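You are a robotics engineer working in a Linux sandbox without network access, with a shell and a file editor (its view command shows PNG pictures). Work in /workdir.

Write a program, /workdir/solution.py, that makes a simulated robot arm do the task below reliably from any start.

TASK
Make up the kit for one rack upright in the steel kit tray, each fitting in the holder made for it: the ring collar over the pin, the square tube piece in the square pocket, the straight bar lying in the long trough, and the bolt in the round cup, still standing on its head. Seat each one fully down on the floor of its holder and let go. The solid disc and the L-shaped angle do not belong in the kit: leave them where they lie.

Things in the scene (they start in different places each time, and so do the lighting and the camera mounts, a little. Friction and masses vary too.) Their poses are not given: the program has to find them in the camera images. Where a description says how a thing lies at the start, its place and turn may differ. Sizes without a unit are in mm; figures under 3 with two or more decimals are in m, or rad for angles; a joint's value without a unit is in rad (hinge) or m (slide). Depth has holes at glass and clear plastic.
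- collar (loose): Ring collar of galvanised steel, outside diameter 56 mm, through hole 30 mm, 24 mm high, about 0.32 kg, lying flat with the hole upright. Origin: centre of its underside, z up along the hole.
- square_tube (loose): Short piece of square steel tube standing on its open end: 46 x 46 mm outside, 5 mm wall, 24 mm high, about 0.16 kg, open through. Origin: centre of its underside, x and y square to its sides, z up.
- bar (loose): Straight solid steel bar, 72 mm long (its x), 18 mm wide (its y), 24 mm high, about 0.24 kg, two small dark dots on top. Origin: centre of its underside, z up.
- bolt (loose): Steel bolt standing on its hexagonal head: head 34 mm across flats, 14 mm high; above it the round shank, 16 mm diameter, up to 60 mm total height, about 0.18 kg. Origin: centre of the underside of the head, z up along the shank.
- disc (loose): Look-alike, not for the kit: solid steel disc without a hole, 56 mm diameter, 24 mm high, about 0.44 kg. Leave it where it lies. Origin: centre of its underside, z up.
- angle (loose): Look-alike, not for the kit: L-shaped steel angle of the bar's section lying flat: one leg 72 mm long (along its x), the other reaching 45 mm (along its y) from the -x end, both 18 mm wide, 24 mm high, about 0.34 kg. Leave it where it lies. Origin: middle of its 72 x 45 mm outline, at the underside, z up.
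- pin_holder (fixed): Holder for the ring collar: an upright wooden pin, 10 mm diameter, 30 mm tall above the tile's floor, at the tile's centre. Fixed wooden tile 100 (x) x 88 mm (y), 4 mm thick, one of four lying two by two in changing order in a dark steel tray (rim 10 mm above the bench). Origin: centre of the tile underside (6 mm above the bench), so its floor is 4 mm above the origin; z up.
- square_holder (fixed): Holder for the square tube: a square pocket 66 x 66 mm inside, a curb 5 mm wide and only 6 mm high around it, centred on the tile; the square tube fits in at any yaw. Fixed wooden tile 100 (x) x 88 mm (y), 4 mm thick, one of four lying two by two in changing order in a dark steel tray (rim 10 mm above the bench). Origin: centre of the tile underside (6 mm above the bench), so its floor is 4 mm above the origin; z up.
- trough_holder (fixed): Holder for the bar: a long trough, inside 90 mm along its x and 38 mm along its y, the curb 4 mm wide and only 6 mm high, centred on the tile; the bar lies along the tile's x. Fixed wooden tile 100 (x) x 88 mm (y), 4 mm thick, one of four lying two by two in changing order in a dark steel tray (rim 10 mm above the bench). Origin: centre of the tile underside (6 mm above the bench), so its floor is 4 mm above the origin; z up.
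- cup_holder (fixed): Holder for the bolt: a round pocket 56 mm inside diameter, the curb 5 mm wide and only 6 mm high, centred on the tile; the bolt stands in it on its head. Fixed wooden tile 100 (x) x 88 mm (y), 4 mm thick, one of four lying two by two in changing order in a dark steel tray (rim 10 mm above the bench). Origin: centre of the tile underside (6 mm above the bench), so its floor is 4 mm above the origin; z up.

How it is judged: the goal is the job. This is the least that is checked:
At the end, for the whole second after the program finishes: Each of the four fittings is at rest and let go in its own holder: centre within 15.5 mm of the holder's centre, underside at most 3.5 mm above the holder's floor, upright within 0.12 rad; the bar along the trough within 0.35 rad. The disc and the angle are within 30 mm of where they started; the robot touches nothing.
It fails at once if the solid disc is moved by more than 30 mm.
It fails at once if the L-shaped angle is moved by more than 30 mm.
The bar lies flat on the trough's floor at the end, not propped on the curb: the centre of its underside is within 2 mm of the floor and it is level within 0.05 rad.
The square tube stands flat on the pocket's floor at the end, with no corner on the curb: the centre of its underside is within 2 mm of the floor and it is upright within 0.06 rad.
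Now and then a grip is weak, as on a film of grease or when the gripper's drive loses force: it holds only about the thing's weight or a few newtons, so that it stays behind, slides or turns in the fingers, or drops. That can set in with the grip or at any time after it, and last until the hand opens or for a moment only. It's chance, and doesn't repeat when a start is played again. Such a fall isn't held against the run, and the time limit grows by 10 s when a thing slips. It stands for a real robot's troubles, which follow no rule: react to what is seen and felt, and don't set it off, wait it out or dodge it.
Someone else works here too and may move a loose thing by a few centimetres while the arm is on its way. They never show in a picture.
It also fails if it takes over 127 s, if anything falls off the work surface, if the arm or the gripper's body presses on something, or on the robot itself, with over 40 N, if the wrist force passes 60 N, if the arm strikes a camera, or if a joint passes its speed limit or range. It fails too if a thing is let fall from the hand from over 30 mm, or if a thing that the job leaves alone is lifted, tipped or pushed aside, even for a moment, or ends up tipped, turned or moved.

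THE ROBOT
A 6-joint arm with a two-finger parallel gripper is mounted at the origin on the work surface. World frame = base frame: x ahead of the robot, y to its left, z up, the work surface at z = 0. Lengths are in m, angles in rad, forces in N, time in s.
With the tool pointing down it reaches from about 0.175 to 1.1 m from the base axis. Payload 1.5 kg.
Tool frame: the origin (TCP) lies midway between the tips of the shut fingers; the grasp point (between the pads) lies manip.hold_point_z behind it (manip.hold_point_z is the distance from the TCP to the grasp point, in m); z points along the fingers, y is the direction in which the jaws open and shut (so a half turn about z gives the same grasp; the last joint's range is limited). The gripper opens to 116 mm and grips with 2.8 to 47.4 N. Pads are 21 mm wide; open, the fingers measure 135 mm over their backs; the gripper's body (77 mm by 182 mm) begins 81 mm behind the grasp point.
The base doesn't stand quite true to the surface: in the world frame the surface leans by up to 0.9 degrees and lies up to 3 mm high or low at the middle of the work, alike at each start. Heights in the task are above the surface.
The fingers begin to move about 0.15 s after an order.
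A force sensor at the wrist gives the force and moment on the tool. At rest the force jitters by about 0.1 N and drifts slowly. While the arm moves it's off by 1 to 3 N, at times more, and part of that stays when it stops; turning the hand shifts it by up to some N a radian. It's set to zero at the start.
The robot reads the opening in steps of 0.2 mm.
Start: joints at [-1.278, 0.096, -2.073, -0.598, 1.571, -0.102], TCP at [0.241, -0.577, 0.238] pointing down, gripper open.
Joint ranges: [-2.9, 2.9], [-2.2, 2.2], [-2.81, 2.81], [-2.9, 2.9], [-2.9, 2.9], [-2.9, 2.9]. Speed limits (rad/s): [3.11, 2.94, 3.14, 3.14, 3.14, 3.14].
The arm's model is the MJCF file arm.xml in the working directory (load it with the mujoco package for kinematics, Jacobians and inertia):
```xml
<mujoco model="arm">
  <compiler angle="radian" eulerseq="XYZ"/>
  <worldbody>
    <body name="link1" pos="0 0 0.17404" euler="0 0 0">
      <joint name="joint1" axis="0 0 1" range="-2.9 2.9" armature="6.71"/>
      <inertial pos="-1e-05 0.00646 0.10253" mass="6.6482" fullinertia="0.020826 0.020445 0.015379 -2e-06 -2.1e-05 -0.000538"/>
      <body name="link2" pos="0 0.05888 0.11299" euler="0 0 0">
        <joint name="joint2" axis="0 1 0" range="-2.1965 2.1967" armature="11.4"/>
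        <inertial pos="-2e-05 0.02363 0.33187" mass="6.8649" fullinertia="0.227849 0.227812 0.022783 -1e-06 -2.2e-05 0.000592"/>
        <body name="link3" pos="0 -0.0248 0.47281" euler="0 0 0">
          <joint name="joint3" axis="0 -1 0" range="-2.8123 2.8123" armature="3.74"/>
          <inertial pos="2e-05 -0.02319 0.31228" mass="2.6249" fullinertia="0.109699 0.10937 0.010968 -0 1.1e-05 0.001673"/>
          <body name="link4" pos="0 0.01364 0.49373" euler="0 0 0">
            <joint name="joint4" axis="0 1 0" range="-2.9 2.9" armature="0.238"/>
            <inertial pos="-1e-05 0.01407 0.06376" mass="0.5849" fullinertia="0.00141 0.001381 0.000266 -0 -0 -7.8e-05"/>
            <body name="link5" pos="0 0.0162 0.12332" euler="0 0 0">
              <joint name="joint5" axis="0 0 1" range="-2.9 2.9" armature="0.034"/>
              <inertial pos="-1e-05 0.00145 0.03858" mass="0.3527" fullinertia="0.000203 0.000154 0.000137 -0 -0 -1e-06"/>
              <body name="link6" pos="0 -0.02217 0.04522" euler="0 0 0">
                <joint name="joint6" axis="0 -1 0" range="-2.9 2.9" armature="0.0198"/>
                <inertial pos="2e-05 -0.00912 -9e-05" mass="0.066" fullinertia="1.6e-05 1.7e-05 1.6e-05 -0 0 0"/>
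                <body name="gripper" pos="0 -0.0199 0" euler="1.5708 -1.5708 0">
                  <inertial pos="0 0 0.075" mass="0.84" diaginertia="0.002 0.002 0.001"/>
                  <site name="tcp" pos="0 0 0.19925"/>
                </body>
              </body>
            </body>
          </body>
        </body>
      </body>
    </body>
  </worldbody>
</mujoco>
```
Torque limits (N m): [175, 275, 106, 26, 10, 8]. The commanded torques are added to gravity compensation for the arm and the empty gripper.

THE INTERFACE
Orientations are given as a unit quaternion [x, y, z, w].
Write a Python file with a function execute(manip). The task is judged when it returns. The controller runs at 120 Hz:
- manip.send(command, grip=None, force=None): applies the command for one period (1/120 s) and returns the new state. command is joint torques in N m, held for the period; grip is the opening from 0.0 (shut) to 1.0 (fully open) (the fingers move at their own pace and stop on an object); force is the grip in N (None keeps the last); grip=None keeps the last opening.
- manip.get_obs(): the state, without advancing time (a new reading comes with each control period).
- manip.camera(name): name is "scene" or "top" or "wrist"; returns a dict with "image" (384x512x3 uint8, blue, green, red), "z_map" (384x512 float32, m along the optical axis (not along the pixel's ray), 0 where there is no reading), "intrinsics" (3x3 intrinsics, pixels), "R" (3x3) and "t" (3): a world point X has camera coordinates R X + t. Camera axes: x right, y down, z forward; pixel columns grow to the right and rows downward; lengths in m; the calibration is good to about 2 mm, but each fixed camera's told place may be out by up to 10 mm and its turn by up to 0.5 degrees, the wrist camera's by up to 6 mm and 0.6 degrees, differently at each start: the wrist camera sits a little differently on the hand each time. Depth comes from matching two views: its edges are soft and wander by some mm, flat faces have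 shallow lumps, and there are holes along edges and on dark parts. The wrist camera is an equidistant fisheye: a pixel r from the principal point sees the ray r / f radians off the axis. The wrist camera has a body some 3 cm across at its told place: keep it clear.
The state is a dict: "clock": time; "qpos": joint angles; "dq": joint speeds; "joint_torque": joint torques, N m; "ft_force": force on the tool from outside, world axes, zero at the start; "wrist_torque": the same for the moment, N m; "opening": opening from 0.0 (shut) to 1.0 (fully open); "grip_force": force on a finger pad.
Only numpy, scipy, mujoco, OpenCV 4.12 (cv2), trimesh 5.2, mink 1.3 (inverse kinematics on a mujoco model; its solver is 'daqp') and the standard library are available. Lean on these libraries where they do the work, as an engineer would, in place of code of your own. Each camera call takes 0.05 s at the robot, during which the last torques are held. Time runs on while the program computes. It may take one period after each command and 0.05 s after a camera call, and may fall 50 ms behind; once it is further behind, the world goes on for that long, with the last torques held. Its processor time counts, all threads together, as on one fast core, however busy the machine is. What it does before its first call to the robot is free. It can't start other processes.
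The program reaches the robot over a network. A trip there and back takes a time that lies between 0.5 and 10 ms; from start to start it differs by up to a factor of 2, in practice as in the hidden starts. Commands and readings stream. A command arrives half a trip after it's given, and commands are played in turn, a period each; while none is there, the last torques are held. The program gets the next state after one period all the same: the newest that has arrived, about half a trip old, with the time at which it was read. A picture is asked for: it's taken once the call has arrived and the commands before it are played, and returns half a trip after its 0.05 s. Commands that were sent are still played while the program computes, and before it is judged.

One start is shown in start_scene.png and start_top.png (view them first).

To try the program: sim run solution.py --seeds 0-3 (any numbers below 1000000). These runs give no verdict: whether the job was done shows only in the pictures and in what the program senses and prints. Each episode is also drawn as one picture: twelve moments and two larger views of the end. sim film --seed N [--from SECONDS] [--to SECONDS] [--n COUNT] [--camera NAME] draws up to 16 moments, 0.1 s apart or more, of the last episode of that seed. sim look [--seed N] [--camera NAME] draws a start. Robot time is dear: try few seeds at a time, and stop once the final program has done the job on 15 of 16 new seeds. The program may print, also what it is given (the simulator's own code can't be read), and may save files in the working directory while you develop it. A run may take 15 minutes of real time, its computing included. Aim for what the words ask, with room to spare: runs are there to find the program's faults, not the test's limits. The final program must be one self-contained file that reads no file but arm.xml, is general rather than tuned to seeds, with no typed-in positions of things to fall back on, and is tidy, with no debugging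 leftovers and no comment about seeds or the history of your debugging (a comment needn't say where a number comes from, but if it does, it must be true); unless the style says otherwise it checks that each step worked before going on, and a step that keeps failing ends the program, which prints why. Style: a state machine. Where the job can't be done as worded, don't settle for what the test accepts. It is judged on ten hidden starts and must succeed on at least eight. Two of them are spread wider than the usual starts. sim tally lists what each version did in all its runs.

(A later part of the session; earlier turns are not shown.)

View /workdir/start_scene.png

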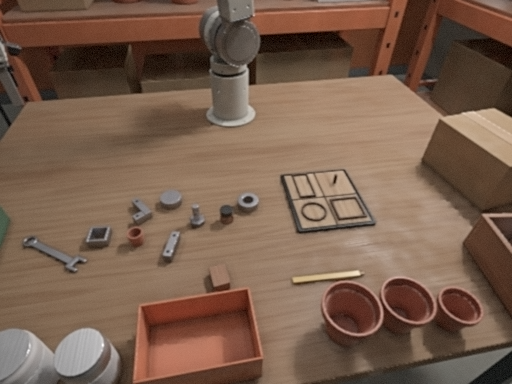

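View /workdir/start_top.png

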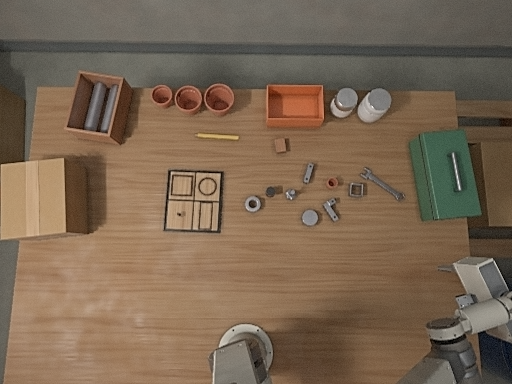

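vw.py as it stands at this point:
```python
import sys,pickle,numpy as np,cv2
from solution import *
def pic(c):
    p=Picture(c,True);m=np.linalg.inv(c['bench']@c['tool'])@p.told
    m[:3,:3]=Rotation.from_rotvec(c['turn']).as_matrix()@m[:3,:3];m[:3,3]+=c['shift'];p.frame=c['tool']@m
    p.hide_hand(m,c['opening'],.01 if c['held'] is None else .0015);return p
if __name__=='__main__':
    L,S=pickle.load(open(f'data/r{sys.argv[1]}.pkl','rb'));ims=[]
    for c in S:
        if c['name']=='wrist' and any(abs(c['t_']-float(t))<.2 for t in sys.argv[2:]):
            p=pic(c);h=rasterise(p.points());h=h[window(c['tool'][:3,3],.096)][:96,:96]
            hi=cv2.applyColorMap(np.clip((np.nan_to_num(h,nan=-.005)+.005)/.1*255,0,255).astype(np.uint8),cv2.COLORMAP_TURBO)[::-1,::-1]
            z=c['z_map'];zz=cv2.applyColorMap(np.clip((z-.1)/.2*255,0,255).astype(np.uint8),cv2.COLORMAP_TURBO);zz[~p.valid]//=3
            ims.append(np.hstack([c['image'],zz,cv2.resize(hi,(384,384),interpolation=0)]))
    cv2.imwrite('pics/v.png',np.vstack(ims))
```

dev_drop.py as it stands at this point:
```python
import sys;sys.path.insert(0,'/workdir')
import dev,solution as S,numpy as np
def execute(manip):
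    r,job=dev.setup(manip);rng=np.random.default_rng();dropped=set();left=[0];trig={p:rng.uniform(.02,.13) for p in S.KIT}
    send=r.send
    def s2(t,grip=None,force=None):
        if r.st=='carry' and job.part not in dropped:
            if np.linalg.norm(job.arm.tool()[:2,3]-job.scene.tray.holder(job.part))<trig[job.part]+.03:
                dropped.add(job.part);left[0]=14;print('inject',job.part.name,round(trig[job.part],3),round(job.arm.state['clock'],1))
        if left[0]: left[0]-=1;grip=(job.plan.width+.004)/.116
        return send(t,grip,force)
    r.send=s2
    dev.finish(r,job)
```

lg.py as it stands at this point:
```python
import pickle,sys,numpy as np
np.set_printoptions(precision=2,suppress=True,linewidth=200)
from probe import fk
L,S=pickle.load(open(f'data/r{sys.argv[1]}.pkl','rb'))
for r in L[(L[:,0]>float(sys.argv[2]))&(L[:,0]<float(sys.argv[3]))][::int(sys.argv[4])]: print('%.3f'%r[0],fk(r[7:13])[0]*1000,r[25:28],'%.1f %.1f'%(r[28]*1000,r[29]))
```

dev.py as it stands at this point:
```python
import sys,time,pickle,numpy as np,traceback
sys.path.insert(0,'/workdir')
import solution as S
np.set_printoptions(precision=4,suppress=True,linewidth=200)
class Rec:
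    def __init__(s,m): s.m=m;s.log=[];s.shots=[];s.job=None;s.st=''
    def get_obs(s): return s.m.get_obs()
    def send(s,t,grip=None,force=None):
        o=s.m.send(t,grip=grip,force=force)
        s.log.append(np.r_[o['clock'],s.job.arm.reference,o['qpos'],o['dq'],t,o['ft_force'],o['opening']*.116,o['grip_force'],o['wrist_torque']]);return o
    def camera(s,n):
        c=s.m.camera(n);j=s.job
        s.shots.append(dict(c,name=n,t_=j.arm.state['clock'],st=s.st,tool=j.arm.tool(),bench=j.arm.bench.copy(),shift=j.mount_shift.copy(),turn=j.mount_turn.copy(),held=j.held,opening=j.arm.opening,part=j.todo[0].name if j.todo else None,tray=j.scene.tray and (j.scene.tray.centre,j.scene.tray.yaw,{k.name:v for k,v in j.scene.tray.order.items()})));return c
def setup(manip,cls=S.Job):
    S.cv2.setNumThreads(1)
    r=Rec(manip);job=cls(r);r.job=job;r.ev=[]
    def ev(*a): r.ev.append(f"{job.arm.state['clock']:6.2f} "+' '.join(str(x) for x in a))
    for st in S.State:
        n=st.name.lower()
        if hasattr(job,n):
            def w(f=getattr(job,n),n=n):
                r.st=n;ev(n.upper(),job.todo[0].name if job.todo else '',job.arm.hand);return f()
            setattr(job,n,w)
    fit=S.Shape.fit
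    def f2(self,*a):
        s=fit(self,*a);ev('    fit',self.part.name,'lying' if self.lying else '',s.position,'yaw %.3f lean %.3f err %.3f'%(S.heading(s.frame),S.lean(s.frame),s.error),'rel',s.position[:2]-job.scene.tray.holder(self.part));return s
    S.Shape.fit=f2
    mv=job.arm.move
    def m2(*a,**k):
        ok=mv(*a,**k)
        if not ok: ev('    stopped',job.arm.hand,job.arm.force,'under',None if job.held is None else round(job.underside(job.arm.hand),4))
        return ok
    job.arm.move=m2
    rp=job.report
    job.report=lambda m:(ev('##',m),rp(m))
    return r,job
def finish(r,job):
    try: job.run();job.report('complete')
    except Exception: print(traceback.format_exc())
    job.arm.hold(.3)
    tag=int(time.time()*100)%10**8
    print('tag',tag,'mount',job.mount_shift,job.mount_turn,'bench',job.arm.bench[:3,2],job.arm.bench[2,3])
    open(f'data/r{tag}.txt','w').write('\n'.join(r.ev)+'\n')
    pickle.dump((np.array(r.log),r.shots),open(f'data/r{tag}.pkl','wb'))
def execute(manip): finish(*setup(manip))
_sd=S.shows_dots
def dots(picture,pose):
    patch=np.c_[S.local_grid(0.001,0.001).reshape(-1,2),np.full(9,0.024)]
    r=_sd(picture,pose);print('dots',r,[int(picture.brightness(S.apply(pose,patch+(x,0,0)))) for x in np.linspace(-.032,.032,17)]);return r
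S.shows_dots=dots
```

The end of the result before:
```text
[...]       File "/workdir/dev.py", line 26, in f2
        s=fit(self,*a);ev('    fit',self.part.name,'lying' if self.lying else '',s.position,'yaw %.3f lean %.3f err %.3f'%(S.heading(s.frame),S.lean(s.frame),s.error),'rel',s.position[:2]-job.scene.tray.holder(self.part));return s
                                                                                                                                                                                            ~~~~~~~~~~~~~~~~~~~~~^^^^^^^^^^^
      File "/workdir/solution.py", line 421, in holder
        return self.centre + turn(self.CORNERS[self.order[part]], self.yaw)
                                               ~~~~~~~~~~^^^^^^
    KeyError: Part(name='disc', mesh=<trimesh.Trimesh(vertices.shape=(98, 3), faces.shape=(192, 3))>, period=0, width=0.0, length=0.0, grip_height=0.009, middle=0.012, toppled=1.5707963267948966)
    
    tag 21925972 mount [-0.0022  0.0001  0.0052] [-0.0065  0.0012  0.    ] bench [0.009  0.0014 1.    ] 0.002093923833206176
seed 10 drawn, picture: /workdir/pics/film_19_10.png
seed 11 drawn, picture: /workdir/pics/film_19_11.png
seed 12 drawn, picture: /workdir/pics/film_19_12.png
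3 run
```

```bash
cd /workdir; sed -i "s/,'rel',s.position\[:2\]-job.scene.tray.holder(self.part))/,s.position[:2]-job.scene.tray.holder(self.part) if self.part in S.KIT else '')/" dev.py; python vw.py 21907511 10.93 22.77 33.58; rm data/r*;  sim run dev_drop.py --seeds 10-12 | grep -v dots
```

View /workdir/pics/v.png

```text
seed 10: ran (115.22 s, 0.75 s of it while the program computed)
  peaks (forces smoothed over 0.04 s; joint_speed as a share of its limit): {'wrist_N': 17.66, 'joint_speed': 0.64}
  printed:
      13.7 s  the collar shifted in the fingers
      18.5 s  the collar shifted in the fingers
    inject collar 0.097 26.2
      26.6 s  the collar shifted in the fingers
      27.3 s  the collar slipped out of the fingers
      37.5 s  the collar is seated
    inject square tube 0.063 45.0
      45.4 s  the square tube shifted in the fingers
      46.2 s  the square tube slipped out of the fingers
      54.4 s  the square tube is seated
    inject bar 0.065 63.1
      63.4 s  the bar shifted in the fingers
      64.2 s  the bar slipped out of the fingers
      72.3 s  the bar had toppled and was put down anew
      84.0 s  the bar had toppled and was put down anew
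      94.9 s  the bar is seated
    inject bolt 0.073 101.9
     102.3 s  the bolt shifted in the fingers
     112.7 s  the bolt is seated
     113.5 s  complete
    tag 21939774 mount [ 0.003   0.0037 -0.0027] [-0.0066  0.      0.    ] bench [0.009  0.0014 1.    ] 0.00211233424238643
seed 11: ran (77.68 s, 3.65 s of it while the program computed)
  peaks (forces smoothed over 0.04 s; joint_speed as a share of its limit): {'wrist_N': 17.75, 'joint_speed': 0.64}
  printed:
    inject collar 0.049 17.0
      17.4 s  the collar shifted in the fingers
      18.1 s  the collar slipped out of the fingers
      22.6 s  the jaws did not shut on the collar
      31.9 s  the collar was not found
      40.5 s  the collar was not found
      46.4 s  the jaws did not shut on the collar
      53.2 s  the collar was not found
      61.0 s  the collar was not found
      68.4 s  the collar was not found
      76.0 s  the collar was not found
    Traceback (most recent call last):
      File "/workdir/dev.py", line 38, in finish
        try: job.run();job.report('complete')
             ~~~~~~~^^
      File "/workdir/solution.py", line 858, in run
        state = getattr(self, state.name.lower())()
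      File "/workdir/dev.py", line 22, in w
        r.st=n;ev(n.upper(),job.todo[0].name if job.todo else '',job.arm.hand);return f()
                                                                                      ~^^
      File "/workdir/solution.py", line 1072, in search
        return self.setback(f"the {self.part.name} was not found", State.SEARCH)
               ~~~~~~~~~~~~^^^^^^^^^^^^^^^^^^^^^^^^^^^^^^^^^^^^^^^^^^^^^^^^^^^^^
      File "/workdir/solution.py", line 868, in setback
        raise Failure(f"{reason}, {self.MAX_SETBACKS} times")
    solution.Failure: the collar was not found, 6 times
    
    tag 21935776 mount [ 0.0042 -0.0002 -0.0021] [0.0069 0.0017 0.    ] bench [0.0089 0.0013 1.    ] 0.0020355477708537332
seed 12: ran (118.47 s, 0.82 s of it while the program computed)
  peaks (forces smoothed over 0.04 s; joint_speed as a share of its limit): {'wrist_N': 18.7, 'joint_speed': 0.64}
  printed:
    inject collar 0.071 19.6
      20.0 s  the collar shifted in the fingers
      20.8 s  the collar slipped out of the fingers
      30.6 s  the collar is seated
    inject square tube 0.042 39.4
      39.7 s  the square tube shifted in the fingers
      40.5 s  the square tube slipped out of the fingers
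      50.2 s  the square tube is seated
      57.2 s  the bar shifted in the fingers
    inject bar 0.07 66.0
      66.4 s  the bar shifted in the fingers
      67.1 s  the bar slipped out of the fingers
      75.1 s  the bar had toppled and was put down anew
      85.5 s  the bar had toppled and was put down anew
      97.9 s  the bar is seated
    inject bolt 0.121 105.1
     105.5 s  the bolt shifted in the fingers
     116.0 s  the bolt is seated
     116.7 s  complete
    tag 21939359 mount [-0.0023  0.      0.0052] [-0.0065  0.0013  0.    ] bench [0.009  0.0012 1.    ] 0.002054766321020034
seed 10 drawn, picture: /workdir/pics/film_22_10.png
seed 11 drawn, picture: /workdir/pics/film_22_11.png
seed 12 drawn, picture: /workdir/pics/film_22_12.png
3 run
Traceback (most recent call last):
  File "/workdir/vw.py", line 8, in <module>
    L,S=pickle.load(open(f'data/r{sys.argv[1]}.pkl','rb'));ims=[]
                    ~~~~^^^^^^^^^^^^^^^^^^^^^^^^^^^^^^^^^
FileNotFoundError: [Errno 2] No such file or directory: 'data/r21907511.pkl'
```

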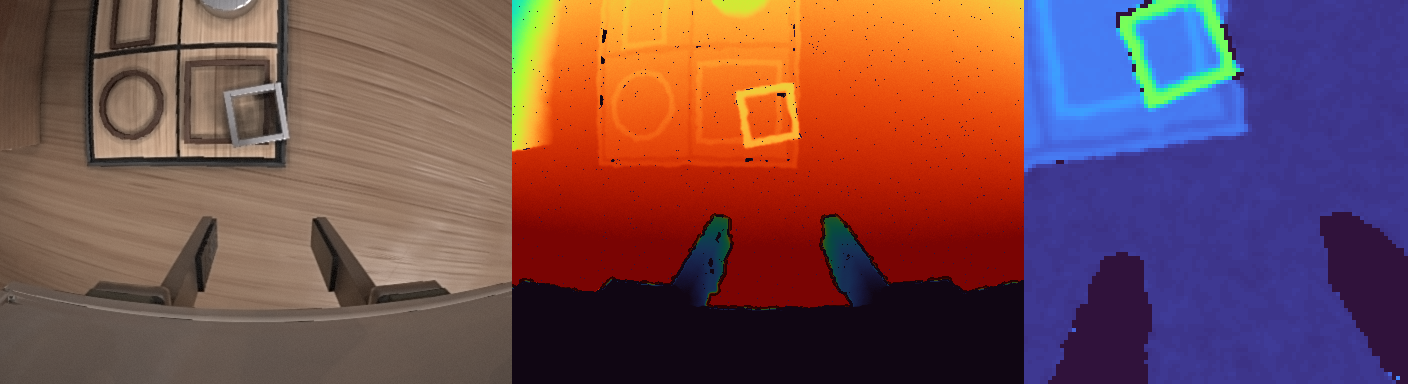

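```bash
cd /workdir; sed -n '/ 17\.[0-9]* /,/ 26\./p' data/r21935776.txt; sed -n '/ 63\.[0-9]* /,/ 87\./p' data/r21939774.txt;  sed -n '/ 66\.[0-9]* /,/ 88\./p' data/r21939359.txt; python lg.py 21939774 13.3 13.8 4;python lg.py 21939774 18.1 18.6 4; python vw.py 21935776 $(awk '$1>18 && $1<25 && ($2=="fit"||$2=="SEARCH"){print $1}' data/r21935776.txt | uniq)
```

View /workdir/pics/v.png

```text
 17.27     stopped [0.502  0.2174 0.0601 0.7902 0.0015] [ 0.3281 -0.6446 -0.1273] under 0.0527
 17.37 ## the collar shifted in the fingers
 17.37 SET_DOWN collar [0.502  0.2174 0.0601 0.7902 0.0015]
 17.43     stopped [0.502  0.2174 0.0601 0.7902 0.0015] [ 0.0574  0.0581 -0.0651] under 0.0528
 18.09 ## the collar slipped out of the fingers
 18.09 LOOK collar [0.502  0.2174 0.1    0.7902 0.0015]
 18.75     fit collar lying [0.4992 0.2262 0.0041] yaw 2.181 lean 0.401 err 0.150 [ 0.0118 -0.0169]
 18.75     fit collar lying [ 0.497   0.203  -0.0141] yaw 1.561 lean 0.438 err 0.186 [ 0.0095 -0.0401]
 18.75     fit collar lying [ 0.521   0.226  -0.0142] yaw -0.053 lean 0.402 err 0.169 [ 0.0336 -0.0172]
 18.75     fit disc  [0.5002 0.2287 0.0256] yaw 0.000 lean 0.518 err 0.265 
 18.75 APPROACH collar [0.4588 0.1627 0.1006 0.7902 0.    ]
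 20.23 GRASP collar [0.4644 0.2778 0.0812 2.1813 0.7854]
 22.61 ## the jaws did not shut on the collar
 22.61 RELEASE collar [0.4939 0.2357 0.0299 2.1813 0.7854]
 23.81 LOOK collar [0.4623 0.2808 0.0849 2.1813 0.7854]
 24.81     fit collar lying [0.4993 0.2257 0.0027] yaw 2.368 lean 0.170 err 0.152 [ 0.0119 -0.0175]
 24.81     fit collar lying [ 0.5261  0.2246 -0.0145] yaw -0.001 lean 0.227 err 0.195 [ 0.0387 -0.0185]
 24.81     fit collar lying [ 0.5029  0.1966 -0.0164] yaw 1.572 lean 0.305 err 0.233 [ 0.0154 -0.0466]
 24.81 SEARCH collar [0.5324 0.1776 0.1006 2.0454 0.    ]
 24.81 LOOK collar [0.5324 0.1776 0.1006 2.0454 0.    ]
 27.04     fit collar  [ 0.3902 -0.4193 -0.0072] yaw 0.000 lean 0.056 err 0.201 [-0.0972 -0.6625]
 27.04 SEARCH collar [ 0.3479 -0.478   0.1006  0.7754  0.    ]
 27.04 LOOK collar [ 0.3479 -0.478   0.1006  0.7754  0.    ]
 29.28 SEARCH collar [0.8399 0.006  0.1006 0.7754 0.    ]
 31.88 ## the collar was not found
 31.88 SEARCH collar [ 0.2  -0.45  0.3  -1.1   0.  ]
 31.88 LOOK collar [ 0.2  -0.45  0.3  -1.1   0.  ]
 34.37     fit collar lying [0.5012 0.2262 0.003 ] yaw 2.279 lean 0.381 err 0.155 [ 0.0138 -0.017 ]
 34.37     fit collar lying [ 0.5034  0.2001 -0.0169] yaw 1.595 lean 0.148 err 0.181 [ 0.016 -0.043]
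 34.37     fit collar lying [ 0.5242  0.2196 -0.0169] yaw -0.233 lean 0.436 err 0.157 [ 0.0368 -0.0235]
 34.37 SEARCH collar [ 0.4657  0.2863  0.1006 -1.1     0.    ]
 34.37 LOOK collar [ 0.4657  0.2863  0.1006 -1.1     0.    ]
 35.88     fit collar lying [ 0.5846 -0.1503 -0.0136] yaw 2.083 lean 0.110 err 0.190 [ 0.0971 -0.3934]
 35.88     fit collar lying [ 0.5583 -0.0765 -0.0293] yaw 0.732 lean 0.008 err 0.078 [ 0.0709 -0.3196]
 35.88 SEARCH collar [ 0.5497 -0.0937  0.1006 -1.1     0.    ]
 35.88 LOOK collar [ 0.5497 -0.0937  0.1006 -1.1     0.    ]
 37.48     fit collar lying [0.8199 0.2312 0.0212] yaw -0.005 lean 1.120 err 0.413 [ 0.3325 -0.0119]
 37.48     fit collar lying [0.9222 0.2294 0.0221] yaw 0.000 lean 1.001 err 0.411 [ 0.4348 -0.0137]
 37.48     fit collar lying [0.8996 0.2561 0.0217] yaw 1.571 lean 1.198 err 0.366 [0.4122 0.013 ]
 37.48 SEARCH collar [ 0.8417  0.2343  0.1006 -1.1     0.    ]
 40.46 ## the collar was not found
 40.46 SEARCH collar [ 0.2  -0.45  0.3  -1.1   0.  ]
 40.46 LOOK collar [ 0.2  -0.45  0.3  -1.1   0.  ]
 42.88     fit collar lying [0.5016 0.2261 0.0032] yaw 2.272 lean 0.386 err 0.150 [ 0.0142 -0.017 ]
 42.88     fit collar lying [ 0.5025  0.2003 -0.016 ] yaw 1.598 lean 0.198 err 0.179 [ 0.0151 -0.0429]
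 42.88     fit collar lying [ 0.5242  0.217  -0.018 ] yaw -0.324 lean 0.461 err 0.155 [ 0.0368 -0.0261]
 42.88     fit disc  [0.502 0.227 0.025] yaw 0.239 lean 0.498 err 0.276 
 42.88 APPROACH collar [ 0.4657  0.2863  0.1006 -1.1     0.    ]
 44.08 GRASP collar [ 0.4624  0.2734  0.08   -0.8698 -0.7854]
 46.38 ## the jaws did not shut on the collar
 46.38 RELEASE collar [ 0.4952  0.2345  0.0291 -0.8698 -0.7854]
 47.58 LOOK collar [ 0.4598  0.2765  0.0841 -0.8698 -0.7854]
 48.50     fit collar lying [0.5017 0.2274 0.0024] yaw 2.248 lean 0.221 err 0.157 [ 0.0143 -0.0157]
 48.50     fit collar lying [ 0.5286  0.2197 -0.0166] yaw -0.229 lean 0.412 err 0.179 [ 0.0412 -0.0234]
 48.50     fit collar lying [ 0.5048  0.1996 -0.0162] yaw 1.580 lean 0.451 err 0.189 [ 0.0174 -0.0436]
 48.50 SEARCH collar [ 0.4446  0.2825  0.1006 -0.8698  0.    ]
 48.50 LOOK collar [ 0.4446  0.2825  0.1006 -0.8698  0.    ]
 50.01     fit collar lying [ 0.5847 -0.1489 -0.0135] yaw 2.441 lean 0.038 err 0.175 [ 0.0973 -0.3921]
 50.01     fit collar lying [ 0.5578 -0.0768 -0.0296] yaw 0.751 lean 0.023 err 0.063 [ 0.0704 -0.3199]
 50.01 SEARCH collar [ 0.5374 -0.104   0.1006 -0.8698  0.    ]
 50.01 LOOK collar [ 0.5374 -0.104   0.1006 -0.8698  0.    ]
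 51.18     fit collar lying [ 0.8697 -0.2724  0.0043] yaw 1.501 lean 0.118 err 0.411 [ 0.3823 -0.5155]
 51.18     fit collar lying [ 0.822  -0.273   0.0197] yaw 1.598 lean 0.073 err 0.484 [ 0.3346 -0.5161]
 51.18     fit collar lying [ 0.7843 -0.2543 -0.0018] yaw -0.065 lean 1.345 err 0.396 [ 0.2969 -0.4975]
 51.18 SEARCH collar [ 0.7534 -0.172   0.1006 -0.8698  0.    ]
 53.25 ## the collar was not found
 53.25 SEARCH collar [ 0.2  -0.45  0.3  -1.1   0.  ]
 53.25 LOOK collar [ 0.2  -0.45  0.3  -1.1   0.  ]
 55.67     fit collar lying [0.5017 0.2254 0.0027] yaw 2.402 lean 0.397 err 0.156 [ 0.0143 -0.0178]
 55.67     fit collar lying [ 0.5277  0.223  -0.0166] yaw -0.015 lean 0.122 err 0.187 [ 0.0403 -0.0201]
 55.67     fit collar lying [ 0.5034  0.2014 -0.0163] yaw 1.597 lean 0.241 err 0.177 [ 0.016  -0.0418]
 55.67 SEARCH collar [ 0.4657  0.2863  0.1006 -1.1     0.    ]
 55.67 LOOK collar [ 0.4657  0.2863  0.1006 -1.1     0.    ]
 57.34     fit collar lying [ 0.5845 -0.1496 -0.0136] yaw 2.135 lean 0.043 err 0.190 [ 0.0971 -0.3927]
 57.34     fit collar lying [ 0.5575 -0.077  -0.0296] yaw 0.738 lean 0.014 err 0.062 [ 0.0701 -0.3202]
 57.34 SEARCH collar [ 0.5497 -0.0897  0.1006 -1.1     0.    ]
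 57.34 LOOK collar [ 0.5497 -0.0897  0.1006 -1.1     0.    ]
 58.71     fit collar lying [ 0.9284 -0.1998  0.0174] yaw 0.000 lean 0.026 err 0.384 [ 0.441 -0.443]
 58.71     fit collar lying [ 0.7945 -0.2495 -0.0014] yaw -0.083 lean 0.140 err 0.466 [ 0.3071 -0.4927]
 58.71     fit collar lying [ 0.9283 -0.2487  0.0206] yaw 0.000 lean 0.042 err 0.449 [ 0.4409 -0.4919]
 58.71 SEARCH collar [ 0.8137 -0.2137  0.1006 -1.1     0.    ]
 60.95 ## the collar was not found
 60.95 SEARCH collar [ 0.2  -0.45  0.3  -1.1   0.  ]
 60.95 LOOK collar [ 0.2  -0.45  0.3  -1.1   0.  ]
 63.44     fit collar lying [0.5018 0.2267 0.0026] yaw 2.258 lean 0.332 err 0.153 [ 0.0143 -0.0164]
 63.44     fit collar lying [ 0.5272  0.2246 -0.015 ] yaw 0.001 lean 0.235 err 0.192 [ 0.0398 -0.0186]
 63.44     fit collar lying [ 0.5051  0.201  -0.017 ] yaw 1.571 lean 0.279 err 0.177 [ 0.0177 -0.0421]
 63.44 SEARCH collar [ 0.4657  0.2863  0.1006 -1.1     0.    ]
 63.44 LOOK collar [ 0.4657  0.2863  0.1006 -1.1     0.    ]
 65.37     fit collar lying [ 0.8771 -0.2726  0.0136] yaw 1.506 lean 0.128 err 0.462 [ 0.3897 -0.5157]
 65.37     fit collar lying [ 0.8247 -0.2737  0.0178] yaw 1.723 lean 0.164 err 0.464 [ 0.3373 -0.5169]
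 65.37     fit collar lying [ 0.8481 -0.2718 -0.014 ] yaw 1.568 lean 0.091 err 0.405 [ 0.3607 -0.5149]
 65.37 SEARCH collar [ 0.7617 -0.1537  0.1006 -1.1     0.    ]
 65.37 LOOK collar [ 0.7617 -0.1537  0.1006 -1.1     0.    ]
 66.55     fit collar lying [ 0.5853 -0.1504 -0.0138] yaw 1.949 lean 0.162 err 0.191 [ 0.0979 -0.3935]
 66.55     fit collar lying [ 0.5578 -0.077  -0.0295] yaw 0.724 lean 0.020 err 0.071 [ 0.0704 -0.3201]
 66.55 SEARCH collar [ 0.5497 -0.0937  0.1006 -1.1     0.    ]
 68.40 ## the collar was not found
 68.40 SEARCH collar [ 0.2  -0.45  0.3  -1.1   0.  ]
 68.40 LOOK collar [ 0.2  -0.45  0.3  -1.1   0.  ]
 70.93     fit collar lying [0.5022 0.2269 0.0026] yaw 2.266 lean 0.345 err 0.155 [ 0.0148 -0.0162]
 70.93     fit collar lying [ 0.5251  0.2186 -0.0171] yaw -0.346 lean 0.396 err 0.158 [ 0.0377 -0.0245]
 70.93     fit collar lying [ 0.5035  0.2009 -0.0157] yaw 1.565 lean 0.411 err 0.187 [ 0.016  -0.0423]
 70.93 SEARCH collar [ 0.4657  0.2863  0.1006 -1.1     0.    ]
 70.93 LOOK collar [ 0.4657  0.2863  0.1006 -1.1     0.    ]
 72.57     fit collar lying [ 0.5848 -0.1495 -0.0136] yaw 2.262 lean 0.028 err 0.183 [ 0.0974 -0.3926]
 72.57     fit collar lying [ 0.557  -0.0759 -0.0292] yaw 0.739 lean 0.001 err 0.067 [ 0.0696 -0.319 ]
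 72.57 SEARCH collar [ 0.5497 -0.0937  0.1006 -1.1     0.    ]
 72.57 LOOK collar [ 0.5497 -0.0937  0.1006 -1.1     0.    ]
 73.83     fit collar lying [ 0.9283 -0.1961  0.0161] yaw -0.000 lean 0.020 err 0.390 [ 0.4409 -0.4392]
 73.83     fit collar lying [ 0.7924 -0.2543  0.0081] yaw -0.104 lean 0.499 err 0.511 [ 0.3049 -0.4975]
 73.83     fit collar lying [ 0.7931 -0.2138  0.0086] yaw 0.002 lean 0.039 err 0.440 [ 0.3057 -0.457 ]
 73.83 SEARCH collar [ 0.8177 -0.2137  0.1006 -1.1     0.    ]
 76.02 ## the collar was not found
 63.34     stopped [ 0.5396  0.2497  0.0542 -0.2938 -0.0001] [ 0.1731 -0.9741 -0.0165] under 0.045
 63.44 ## the bar shifted in the fingers
 63.44 SET_DOWN bar [ 0.5396  0.2497  0.0542 -0.2938 -0.0001]
 63.51     stopped [ 0.5396  0.2496  0.0542 -0.2939 -0.0001] [ 0.1518 -0.2819  0.0417] under 0.045
 64.20 ## the bar slipped out of the fingers
 64.20 LOOK bar [ 0.5396  0.2496  0.1    -0.2939 -0.0001]
 64.86     fit bar  [0.5345 0.2308 0.0041] yaw 2.796 lean 0.006 err 0.167 [ 0.0209 -0.0581]
 64.86     fit bar lying [0.5339 0.2283 0.0101] yaw 1.241 lean 0.019 err 0.153 [ 0.0202 -0.0607]
 64.86     fit bar  [0.5109 0.2114 0.0072] yaw 1.731 lean 0.109 err 0.240 [-0.0028 -0.0775]
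 64.86     fit angle  [0.5347 0.2353 0.0029] yaw -0.021 lean 0.104 err 0.255 
 64.86     fit disc  [0.5137 0.2227 0.0046] yaw 0.000 lean 0.068 err 0.264 
 64.86 APPROACH bar [ 0.471   0.2623  0.1007 -0.2939  0.    ]
 66.47     fit bar  [0.5363 0.2305 0.0041] yaw 2.799 lean 0.009 err 0.167 [ 0.0226 -0.0584]
 66.47     fit bar  [0.5107 0.2118 0.0072] yaw 1.726 lean 0.115 err 0.261 [-0.003  -0.0771]
 66.47     fit bar  [ 0.5523  0.2235 -0.005 ] yaw 2.784 lean 0.492 err 0.238 [ 0.0386 -0.0655]
 66.47     fit angle  [0.5344 0.2354 0.0027] yaw -0.005 lean 0.137 err 0.243 
 66.47     fit disc  [0.5204 0.2216 0.0051] yaw 0.000 lean 0.148 err 0.233 
 66.47 GRASP bar [0.5346 0.2309 0.0605 1.2256 0.    ]
 68.32 LIFT bar [0.5346 0.2309 0.0111 1.2256 0.    ]
 68.80 STAND_UP bar [0.5346 0.2309 0.0331 1.2256 0.    ]
 72.28 ## the bar had toppled and was put down anew
 72.28 RELEASE bar [0.6299 0.23   0.0052 1.2256 0.    ]
 73.32 LOOK bar [0.6299 0.23   0.0602 1.2256 0.    ]
 73.97     fit bar lying [0.6299 0.2292 0.0001] yaw 1.245 lean 0.014 err 0.015 [ 0.1162 -0.0597]
 73.97     fit bar  [ 0.6293  0.2288 -0.0059] yaw 2.788 lean 0.003 err 0.123 [ 0.1156 -0.0601]
 73.97     fit bar lying [0.6298 0.2292 0.0001] yaw 1.245 lean 0.014 err 0.015 [ 0.1161 -0.0597]
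 73.97     fit angle  [ 0.6278  0.2257 -0.0108] yaw 2.889 lean 0.445 err 0.082 
 73.97     fit angle  [ 0.6322  0.2337 -0.0109] yaw -0.233 lean 0.453 err 0.083 
 73.97 APPROACH bar [0.6137 0.1622 0.1006 1.2256 0.    ]
 75.30 ## the bar's dots are on its other side
 75.30 APPROACH bar [0.6427 0.2673 0.0505 1.2453 0.7854]
 77.14 GRASP bar [ 0.6171  0.1915  0.0505  1.2453 -0.7854]
 79.10 LIFT bar [ 0.6299  0.2294  0.0105  1.2453 -0.7854]
 79.58 STAND_UP bar [ 0.6299  0.2294  0.0325  1.2453 -0.7854]
 84.02     stopped [0.6303 0.2316 0.0122 1.2474 0.7855] [-0.2434 -0.173  -0.1269] under 0.0001
 84.02 ## the bar had toppled and was put down anew
 84.02 RELEASE bar [0.6303 0.2316 0.0122 1.2474 0.7855]
 85.16 LOOK bar [0.6478 0.2837 0.0672 1.2474 0.7855]
 86.20     fit bar  [0.6305 0.2297 0.0002] yaw 2.818 lean 0.009 err 0.018 [ 0.1168 -0.0593]
 86.20     fit bar lying [0.6303 0.2297 0.0057] yaw 1.226 lean 0.039 err 0.188 [ 0.1166 -0.0592]
 86.20     fit bar  [ 0.6154  0.2349 -0.0065] yaw 2.831 lean 0.410 err 0.179 [ 0.1017 -0.0541]
 86.20     fit angle  [ 0.6272  0.2276 -0.0066] yaw 2.839 lean 0.595 err 0.060 
 86.20     fit angle  [ 0.6328  0.2325 -0.0068] yaw -0.316 lean 0.601 err 0.054 
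 86.20 APPROACH bar [0.6156 0.1634 0.1007 1.2474 0.    ]
 87.83     fit bar  [0.6299 0.2298 0.0002] yaw 2.822 lean 0.006 err 0.013 [ 0.1162 -0.0592]
 66.26     stopped [ 0.4371  0.4064  0.0707 -0.2385 -0.0007] [ 0.187  -0.2679 -0.3514] under 0.0611
 66.36 ## the bar shifted in the fingers
 66.36 SET_DOWN bar [ 0.4371  0.4064  0.0707 -0.2385 -0.0007]
 66.42     stopped [ 0.4371  0.4064  0.0708 -0.2385 -0.0008] [-0.3586  0.0442 -0.0915] under 0.0612
 67.07 ## the bar slipped out of the fingers
 67.07 LOOK bar [ 0.4371  0.4064  0.1    -0.2385 -0.0008]
 67.72     fit bar lying [0.4222 0.4052 0.0098] yaw 1.445 lean 0.005 err 0.017 [ 0.0155 -0.0409]
 67.72     fit bar  [0.4222 0.402  0.0038] yaw 3.015 lean 0.005 err 0.153 [ 0.0156 -0.0442]
 67.72     fit bar lying [0.4013 0.4073 0.0039] yaw 1.483 lean 0.336 err 0.170 [-0.0053 -0.0388]
 67.72     fit angle  [ 0.4234  0.4091 -0.0006] yaw -0.042 lean 0.393 err 0.100 
 67.72     fit angle  [ 0.421   0.4006 -0.0011] yaw -3.141 lean 0.449 err 0.099 
 67.72 APPROACH bar [ 0.368   0.4152  0.1006 -0.2385  0.    ]
 69.40     fit bar lying [0.4219 0.405  0.0096] yaw 1.440 lean 0.028 err 0.021 [ 0.0153 -0.0411]
 69.40     fit bar  [0.424  0.407  0.0037] yaw 2.967 lean 0.002 err 0.124 [ 0.0174 -0.0391]
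 69.40     fit bar lying [0.4218 0.405  0.0096] yaw 1.441 lean 0.028 err 0.021 [ 0.0152 -0.0411]
 69.40     fit angle  [0.4203 0.397  0.002 ] yaw 3.060 lean 0.127 err 0.133 
 69.40     fit angle  [ 0.4233  0.4108 -0.001 ] yaw 0.041 lean 0.423 err 0.086 
 69.40 GRASP bar [0.4222 0.4051 0.0543 1.4452 0.    ]
 71.00 LIFT bar [0.4222 0.4051 0.0138 1.4452 0.    ]
 71.48 STAND_UP bar [0.4222 0.4051 0.0358 1.4452 0.    ]
 75.06     stopped [ 0.2679  0.386   0.004   1.4453 -0.0006] [-0.7527 -0.4177  3.7069] under -0.0004
 75.06 ## the bar had toppled and was put down anew
 75.06 RELEASE bar [ 0.2679  0.386   0.004   1.4453 -0.0006]
 76.09 LOOK bar [ 0.2679  0.386   0.059   1.4453 -0.0006]
 76.75     fit bar lying [ 0.2681  0.3862 -0.0002] yaw 1.446 lean 0.009 err 0.010 [-0.1385 -0.0599]
 76.75     fit bar  [ 0.2682  0.3873 -0.0061] yaw 2.959 lean 0.002 err 0.115 [-0.1384 -0.0588]
 76.75     fit bar lying [ 0.2681  0.3862 -0.0002] yaw 1.446 lean 0.009 err 0.010 [-0.1385 -0.0599]
 76.75     fit angle  [ 0.2675  0.3815 -0.0111] yaw 3.120 lean 0.441 err 0.076 
 76.75     fit angle  [ 0.2693  0.3912 -0.0112] yaw -0.020 lean 0.449 err 0.071 
 76.75 APPROACH bar [0.2669 0.3163 0.1007 1.4453 0.    ]
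 78.14 GRASP bar [0.2731 0.426  0.0503 1.4456 0.7854]
 80.10 LIFT bar [0.2681 0.3863 0.0103 1.4456 0.7854]
 80.58 STAND_UP bar [0.2681 0.3863 0.0323 1.4456 0.7854]
 85.51     stopped [ 0.269   0.385   0.0128  2.5328 -0.7857] [-0.3408  0.0163 -0.3168] under 0.0004
 85.51 ## the bar had toppled and was put down anew
 85.51 RELEASE bar [ 0.269   0.385   0.0128  2.5328 -0.7857]
 86.65 LOOK bar [ 0.3142  0.3536  0.0678  2.5328 -0.7857]
 87.58     fit bar  [ 0.2679  0.3857 -0.0001] yaw 0.967 lean 0.005 err 0.023 [-0.1388 -0.0604]
 87.58     fit bar lying [0.268  0.3857 0.0054] yaw 2.575 lean 0.007 err 0.177 [-0.1386 -0.0604]
 87.58     fit bar  [ 0.2679  0.3858 -0.0001] yaw 0.967 lean 0.005 err 0.023 [-0.1387 -0.0603]
 87.58     fit angle  [ 0.2659  0.3886 -0.007 ] yaw 0.987 lean 0.590 err 0.056 
 87.58     fit angle  [ 0.2699  0.383  -0.007 ] yaw -2.165 lean 0.595 err 0.055 
 87.58 APPROACH bar [0.3303 0.3517 0.1006 2.5328 0.    ]
 89.33     fit bar  [ 0.2684  0.3861 -0.0003] yaw 0.965 lean 0.006 err 0.014 [-0.1382 -0.06  ]
 89.33     fit bar  [ 0.2572  0.3699 -0.0068] yaw 0.980 lean 0.381 err 0.176 [-0.1494 -0.0762]
 89.33     fit bar  [ 0.2684  0.3861 -0.0003] yaw 0.966 lean 0.006 err 0.014 [-0.1382 -0.06  ]
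 89.33     fit angle  [ 0.2586  0.393  -0.0016] yaw 0.977 lean 0.086 err 0.112 
 89.33     fit angle  [ 0.2704  0.3836 -0.0071] yaw -2.153 lean 0.591 err 0.053 
 89.33 GRASP bar [0.2679 0.3859 0.0489 0.9668 0.    ]
 90.93 LIFT bar [0.2679 0.3859 0.0089 0.9668 0.    ]
 91.53     fit bar  [0.2691 0.3861 0.0216] yaw 0.984 lean 0.003 err 0.064 [-0.1375 -0.06  ]
 91.53 CARRY bar [0.2679 0.3859 0.0309 0.9668 0.    ]
 93.57     fit bar  [0.4061 0.4453 0.0716] yaw -0.170 lean 0.008 err 0.069 [-0.0005 -0.0008]
 93.57 SEAT bar [ 0.4064  0.4461  0.0808 -0.1956  0.    ]
 96.21     stopped [ 0.406   0.4459  0.0189 -0.196   0.0006] [-0.6616  0.052   2.6808] under 0.0095
 96.21 RELEASE bar [ 0.406   0.4459  0.0189 -0.196   0.0006]
 97.24 LOOK bar [ 0.4061  0.4459  0.0739 -0.196   0.0006]
 97.93     fit bar  [0.4066 0.4459 0.0099] yaw 2.941 lean 0.005 err 0.019 [-0.     -0.0003]
 97.93     fit bar lying [0.4065 0.4459 0.0154] yaw 1.373 lean 0.029 err 0.173 [-0.0001 -0.0002]
 97.93     fit bar  [0.3891 0.4493 0.0069] yaw 2.938 lean 0.179 err 0.202 [-0.0176  0.0032]
 97.93     fit angle  [0.4081 0.4488 0.0031] yaw -0.178 lean 0.590 err 0.047 
 97.93     fit angle  [0.4049 0.4427 0.003 ] yaw 2.953 lean 0.594 err 0.047 
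 97.93 ## the bar is seated
 97.93 SEARCH bolt [ 0.3365  0.4518  0.1006 -0.196   0.    ]
 97.93 LOOK bolt [ 0.3365  0.4518  0.1006 -0.196   0.    ]
 99.58     fit bolt  [ 0.5002 -0.0455 -0.0001] yaw 0.062 lean 0.001 err 0.018 [ 0.0075 -0.3808]
 99.58 APPROACH bolt [ 0.4305 -0.0381  0.1007 -0.196   0.    ]
100.74     fit bolt  [ 0.5006 -0.0449 -0.0004] yaw 0.000 lean 0.005 err 0.036 [ 0.0079 -0.3802]
100.74 GRASP bolt [ 0.5002 -0.0455  0.0803 -0.4617  0.    ]
102.82 LIFT bolt [ 0.5002 -0.0455  0.0189 -0.4617  0.    ]
103.42     fit bolt  [ 0.5019 -0.0461  0.0215] yaw 0.062 lean 0.004 err 0.144 [ 0.0092 -0.3814]
103.42 CARRY bolt [ 0.5002 -0.0455  0.0409 -0.4617  0.    ]
105.37     stopped [ 0.5059  0.239   0.0517 -0.4627 -0.0001] [-2.307   3.0611  1.1817] under 0.0322
105.47 ## the bolt shifted in the fingers
105.47 SET_DOWN bolt [ 0.5059  0.239   0.0517 -0.4627 -0.0001]
105.59     stopped [ 0.5063  0.2393  0.0514 -0.4628 -0.0008] [0.3851 1.0476 7.3641] under 0.0319
105.59 RELEASE bolt [ 0.5063  0.2393  0.0514 -0.4628 -0.0008]
106.62 LOOK bolt [ 0.5062  0.2393  0.1064 -0.4628 -0.0008]
107.28     fit bolt  [ 0.5005  0.2442 -0.0004] yaw 0.057 lean 0.005 err 0.018 [ 0.0077 -0.091 ]
107.28     fit bolt lying [ 0.5113  0.2387 -0.01  ] yaw -0.504 lean 0.341 err 0.263 [ 0.0186 -0.0966]
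107.28     fit bolt lying [ 0.4922  0.251  -0.0095] yaw 2.446 lean 0.345 err 0.291 [-0.0005 -0.0843]
107.28 APPROACH bolt [ 0.4408  0.2633  0.1006 -0.4628  0.    ]
108.43     fit bolt  [ 0.5008  0.2447 -0.0004] yaw 0.000 lean 0.003 err 0.043 [ 0.0081 -0.0906]
108.43 GRASP bolt [ 0.5005  0.2442  0.0801 -0.4665  0.    ]
110.51 LIFT bolt [ 0.5005  0.2442  0.0187 -0.4665  0.    ]
111.11     fit bolt  [0.5019 0.2443 0.0212] yaw 0.057 lean 0.006 err 0.149 [ 0.0092 -0.0909]
111.11 CARRY bolt [ 0.5005  0.2442  0.0407 -0.4665  0.    ]
112.56     fit bolt  [0.4931 0.3346 0.0321] yaw -0.465 lean 0.006 err 0.153 [ 0.0003 -0.0007]
112.56 SEAT bolt [ 0.4921  0.3356  0.0513 -0.4665  0.    ]
114.28     stopped [ 0.4922  0.3356  0.0286 -0.4643 -0.0005] [-0.8758 -0.0441  1.9297] under 0.0093
114.28 RELEASE bolt [ 0.4922  0.3356  0.0286 -0.4643 -0.0005]
115.32 LOOK bolt [ 0.4922  0.3356  0.0836 -0.4643 -0.0005]
115.97     fit bolt  [0.4924 0.3353 0.0096] yaw 0.000 lean 0.001 err 0.013 [-0.0003  0.0001]
115.97     fit bolt lying [0.4874 0.347  0.0001] yaw 1.962 lean 0.316 err 0.257 [-0.0053  0.0117]
115.97     fit bolt lying [0.5029 0.3294 0.0003] yaw -0.512 lean 0.315 err 0.258 [ 0.0102 -0.0059]
115.97 ## the bolt is seated
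115.97 SEARCH  [ 0.4268  0.3597  0.1006 -0.4643  0.    ]
115.97 CHECK_KIT  [ 0.4268  0.3597  0.1006 -0.4643  0.    ]
116.71     fit collar  [0.5111 0.4256 0.0096] yaw -0.000 lean 0.008 err 0.066 [0.0005 0.0001]
116.71     fit disc  [0.5116 0.426  0.0092] yaw 0.000 lean 0.005 err 0.145 
116.71     fit angle  [0.5063 0.4287 0.0007] yaw -2.208 lean 0.386 err 0.252 
116.71     fit square tube  [0.3889 0.3552 0.0095] yaw 1.348 lean 0.005 err 0.056 [ 0.0002 -0.0006]
116.71     fit collar  [0.3874 0.3548 0.0044] yaw 0.000 lean 0.055 err 0.227 [-0.1232 -0.0707]
116.71     fit angle  [ 0.3941  0.3554 -0.0033] yaw 1.259 lean 0.268 err 0.201 
116.71     fit bar  [0.4062 0.4465 0.0101] yaw 2.954 lean 0.035 err 0.024 [-0.0005  0.0004]
116.71     fit angle  [0.4079 0.4493 0.0032] yaw -0.187 lean 0.593 err 0.063 
116.71     fit angle  [0.4052 0.444  0.0036] yaw 3.008 lean 0.611 err 0.064 
116.71     fit bolt  [0.4918 0.336  0.0095] yaw 0.000 lean 0.002 err 0.038 [-0.0009  0.0007]
116.71 ## complete
13.308 [ 405.22 -357.11    5.95] [ 0.28 -0.27  0.19] 61.8 0.0
13.342 [ 405.22 -357.11    5.95] [ 0.21 -0.32  0.18] 57.8 0.0
13.375 [ 405.22 -357.12    5.96] [-0.1  -0.14  1.08] 55.7 28.0
13.408 [ 405.22 -357.13    5.97] [ 0.06 -0.22  1.  ] 55.7 28.0
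13.442 [ 405.22 -357.12    5.97] [ 0.08 -0.18  1.02] 55.7 28.0
13.475 [ 405.22 -357.12    5.97] [ 0.06 -0.19  0.9 ] 55.7 28.0
13.508 [ 405.22 -357.13    5.97] [-0.03 -0.19  1.04] 55.7 28.0
13.542 [ 405.18 -357.08    6.02] [ 0.61 -0.77 -4.21] 55.7 28.0
13.575 [ 405.18 -357.09    6.92] [ 0.64 -0.32 -1.62] 54.5 18.9
13.608 [ 405.36 -357.32    7.23] [ 2.87 -3.72  0.77] 54.5 13.0
13.642 [ 405.34 -357.2     7.2 ] [ 0.77  0.08 -0.37] 54.5 12.0
13.675 [ 405.32 -357.24    7.21] [ 0.12 -0.84  1.01] 54.5 11.8
13.708 [ 405.33 -357.25    7.21] [ 0.27 -0.82  0.63] 54.5 11.7
13.742 [ 405.33 -357.24    7.21] [ 0.2  -0.83  0.66] 54.5 11.7
13.775 [ 405.33 -357.24    7.15] [ 0.4  -1.02  1.74] 54.5 11.7
18.108 [ 405.09 -357.25    6.04] [ 0.05 -0.52 -0.2 ] 58.8 0.0
18.142 [ 405.11 -357.28    6.06] [ 1.5  -2.3  -0.99] 54.5 5.8
18.175 [ 405.09 -357.25    6.04] [-0.04 -0.68  0.22] 54.5 28.0
18.208 [ 405.09 -357.25    6.05] [ 0.23 -0.73  0.23] 54.5 28.0
18.242 [ 405.09 -357.26    6.05] [ 0.13 -0.79  0.19] 54.5 28.0
18.275 [ 405.09 -357.25    6.05] [ 0.08 -0.85  0.24] 54.5 28.0
18.308 [ 405.08 -357.24    6.06] [ 0.61 -1.19 -2.97] 54.5 28.0
18.342 [ 404.97 -357.12    6.59] [-0.41  0.15 -3.19] 54.5 25.3
18.375 [ 405.07 -357.2     8.3 ] [-2.25  1.4  -1.43] 54.5 21.1
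18.408 [ 405.22 -357.49    8.3 ] [ 0.   -2.13  0.15] 54.5 20.2
18.442 [ 405.34 -357.53    8.37] [ 0.69 -0.98 -1.46] 54.5 20.0
18.475 [ 405.32 -357.52    8.37] [-0.04 -0.63  0.59] 54.5 19.9
18.508 [ 405.31 -357.52    8.36] [-0.05 -0.56  0.76] 54.5 19.9
18.542 [ 405.32 -357.51    8.36] [-0.04 -0.62  0.71] 54.5 19.9
18.575 [ 405.33 -357.51    8.3 ] [-0.08 -0.47  2.61] 54.5 19.9
```

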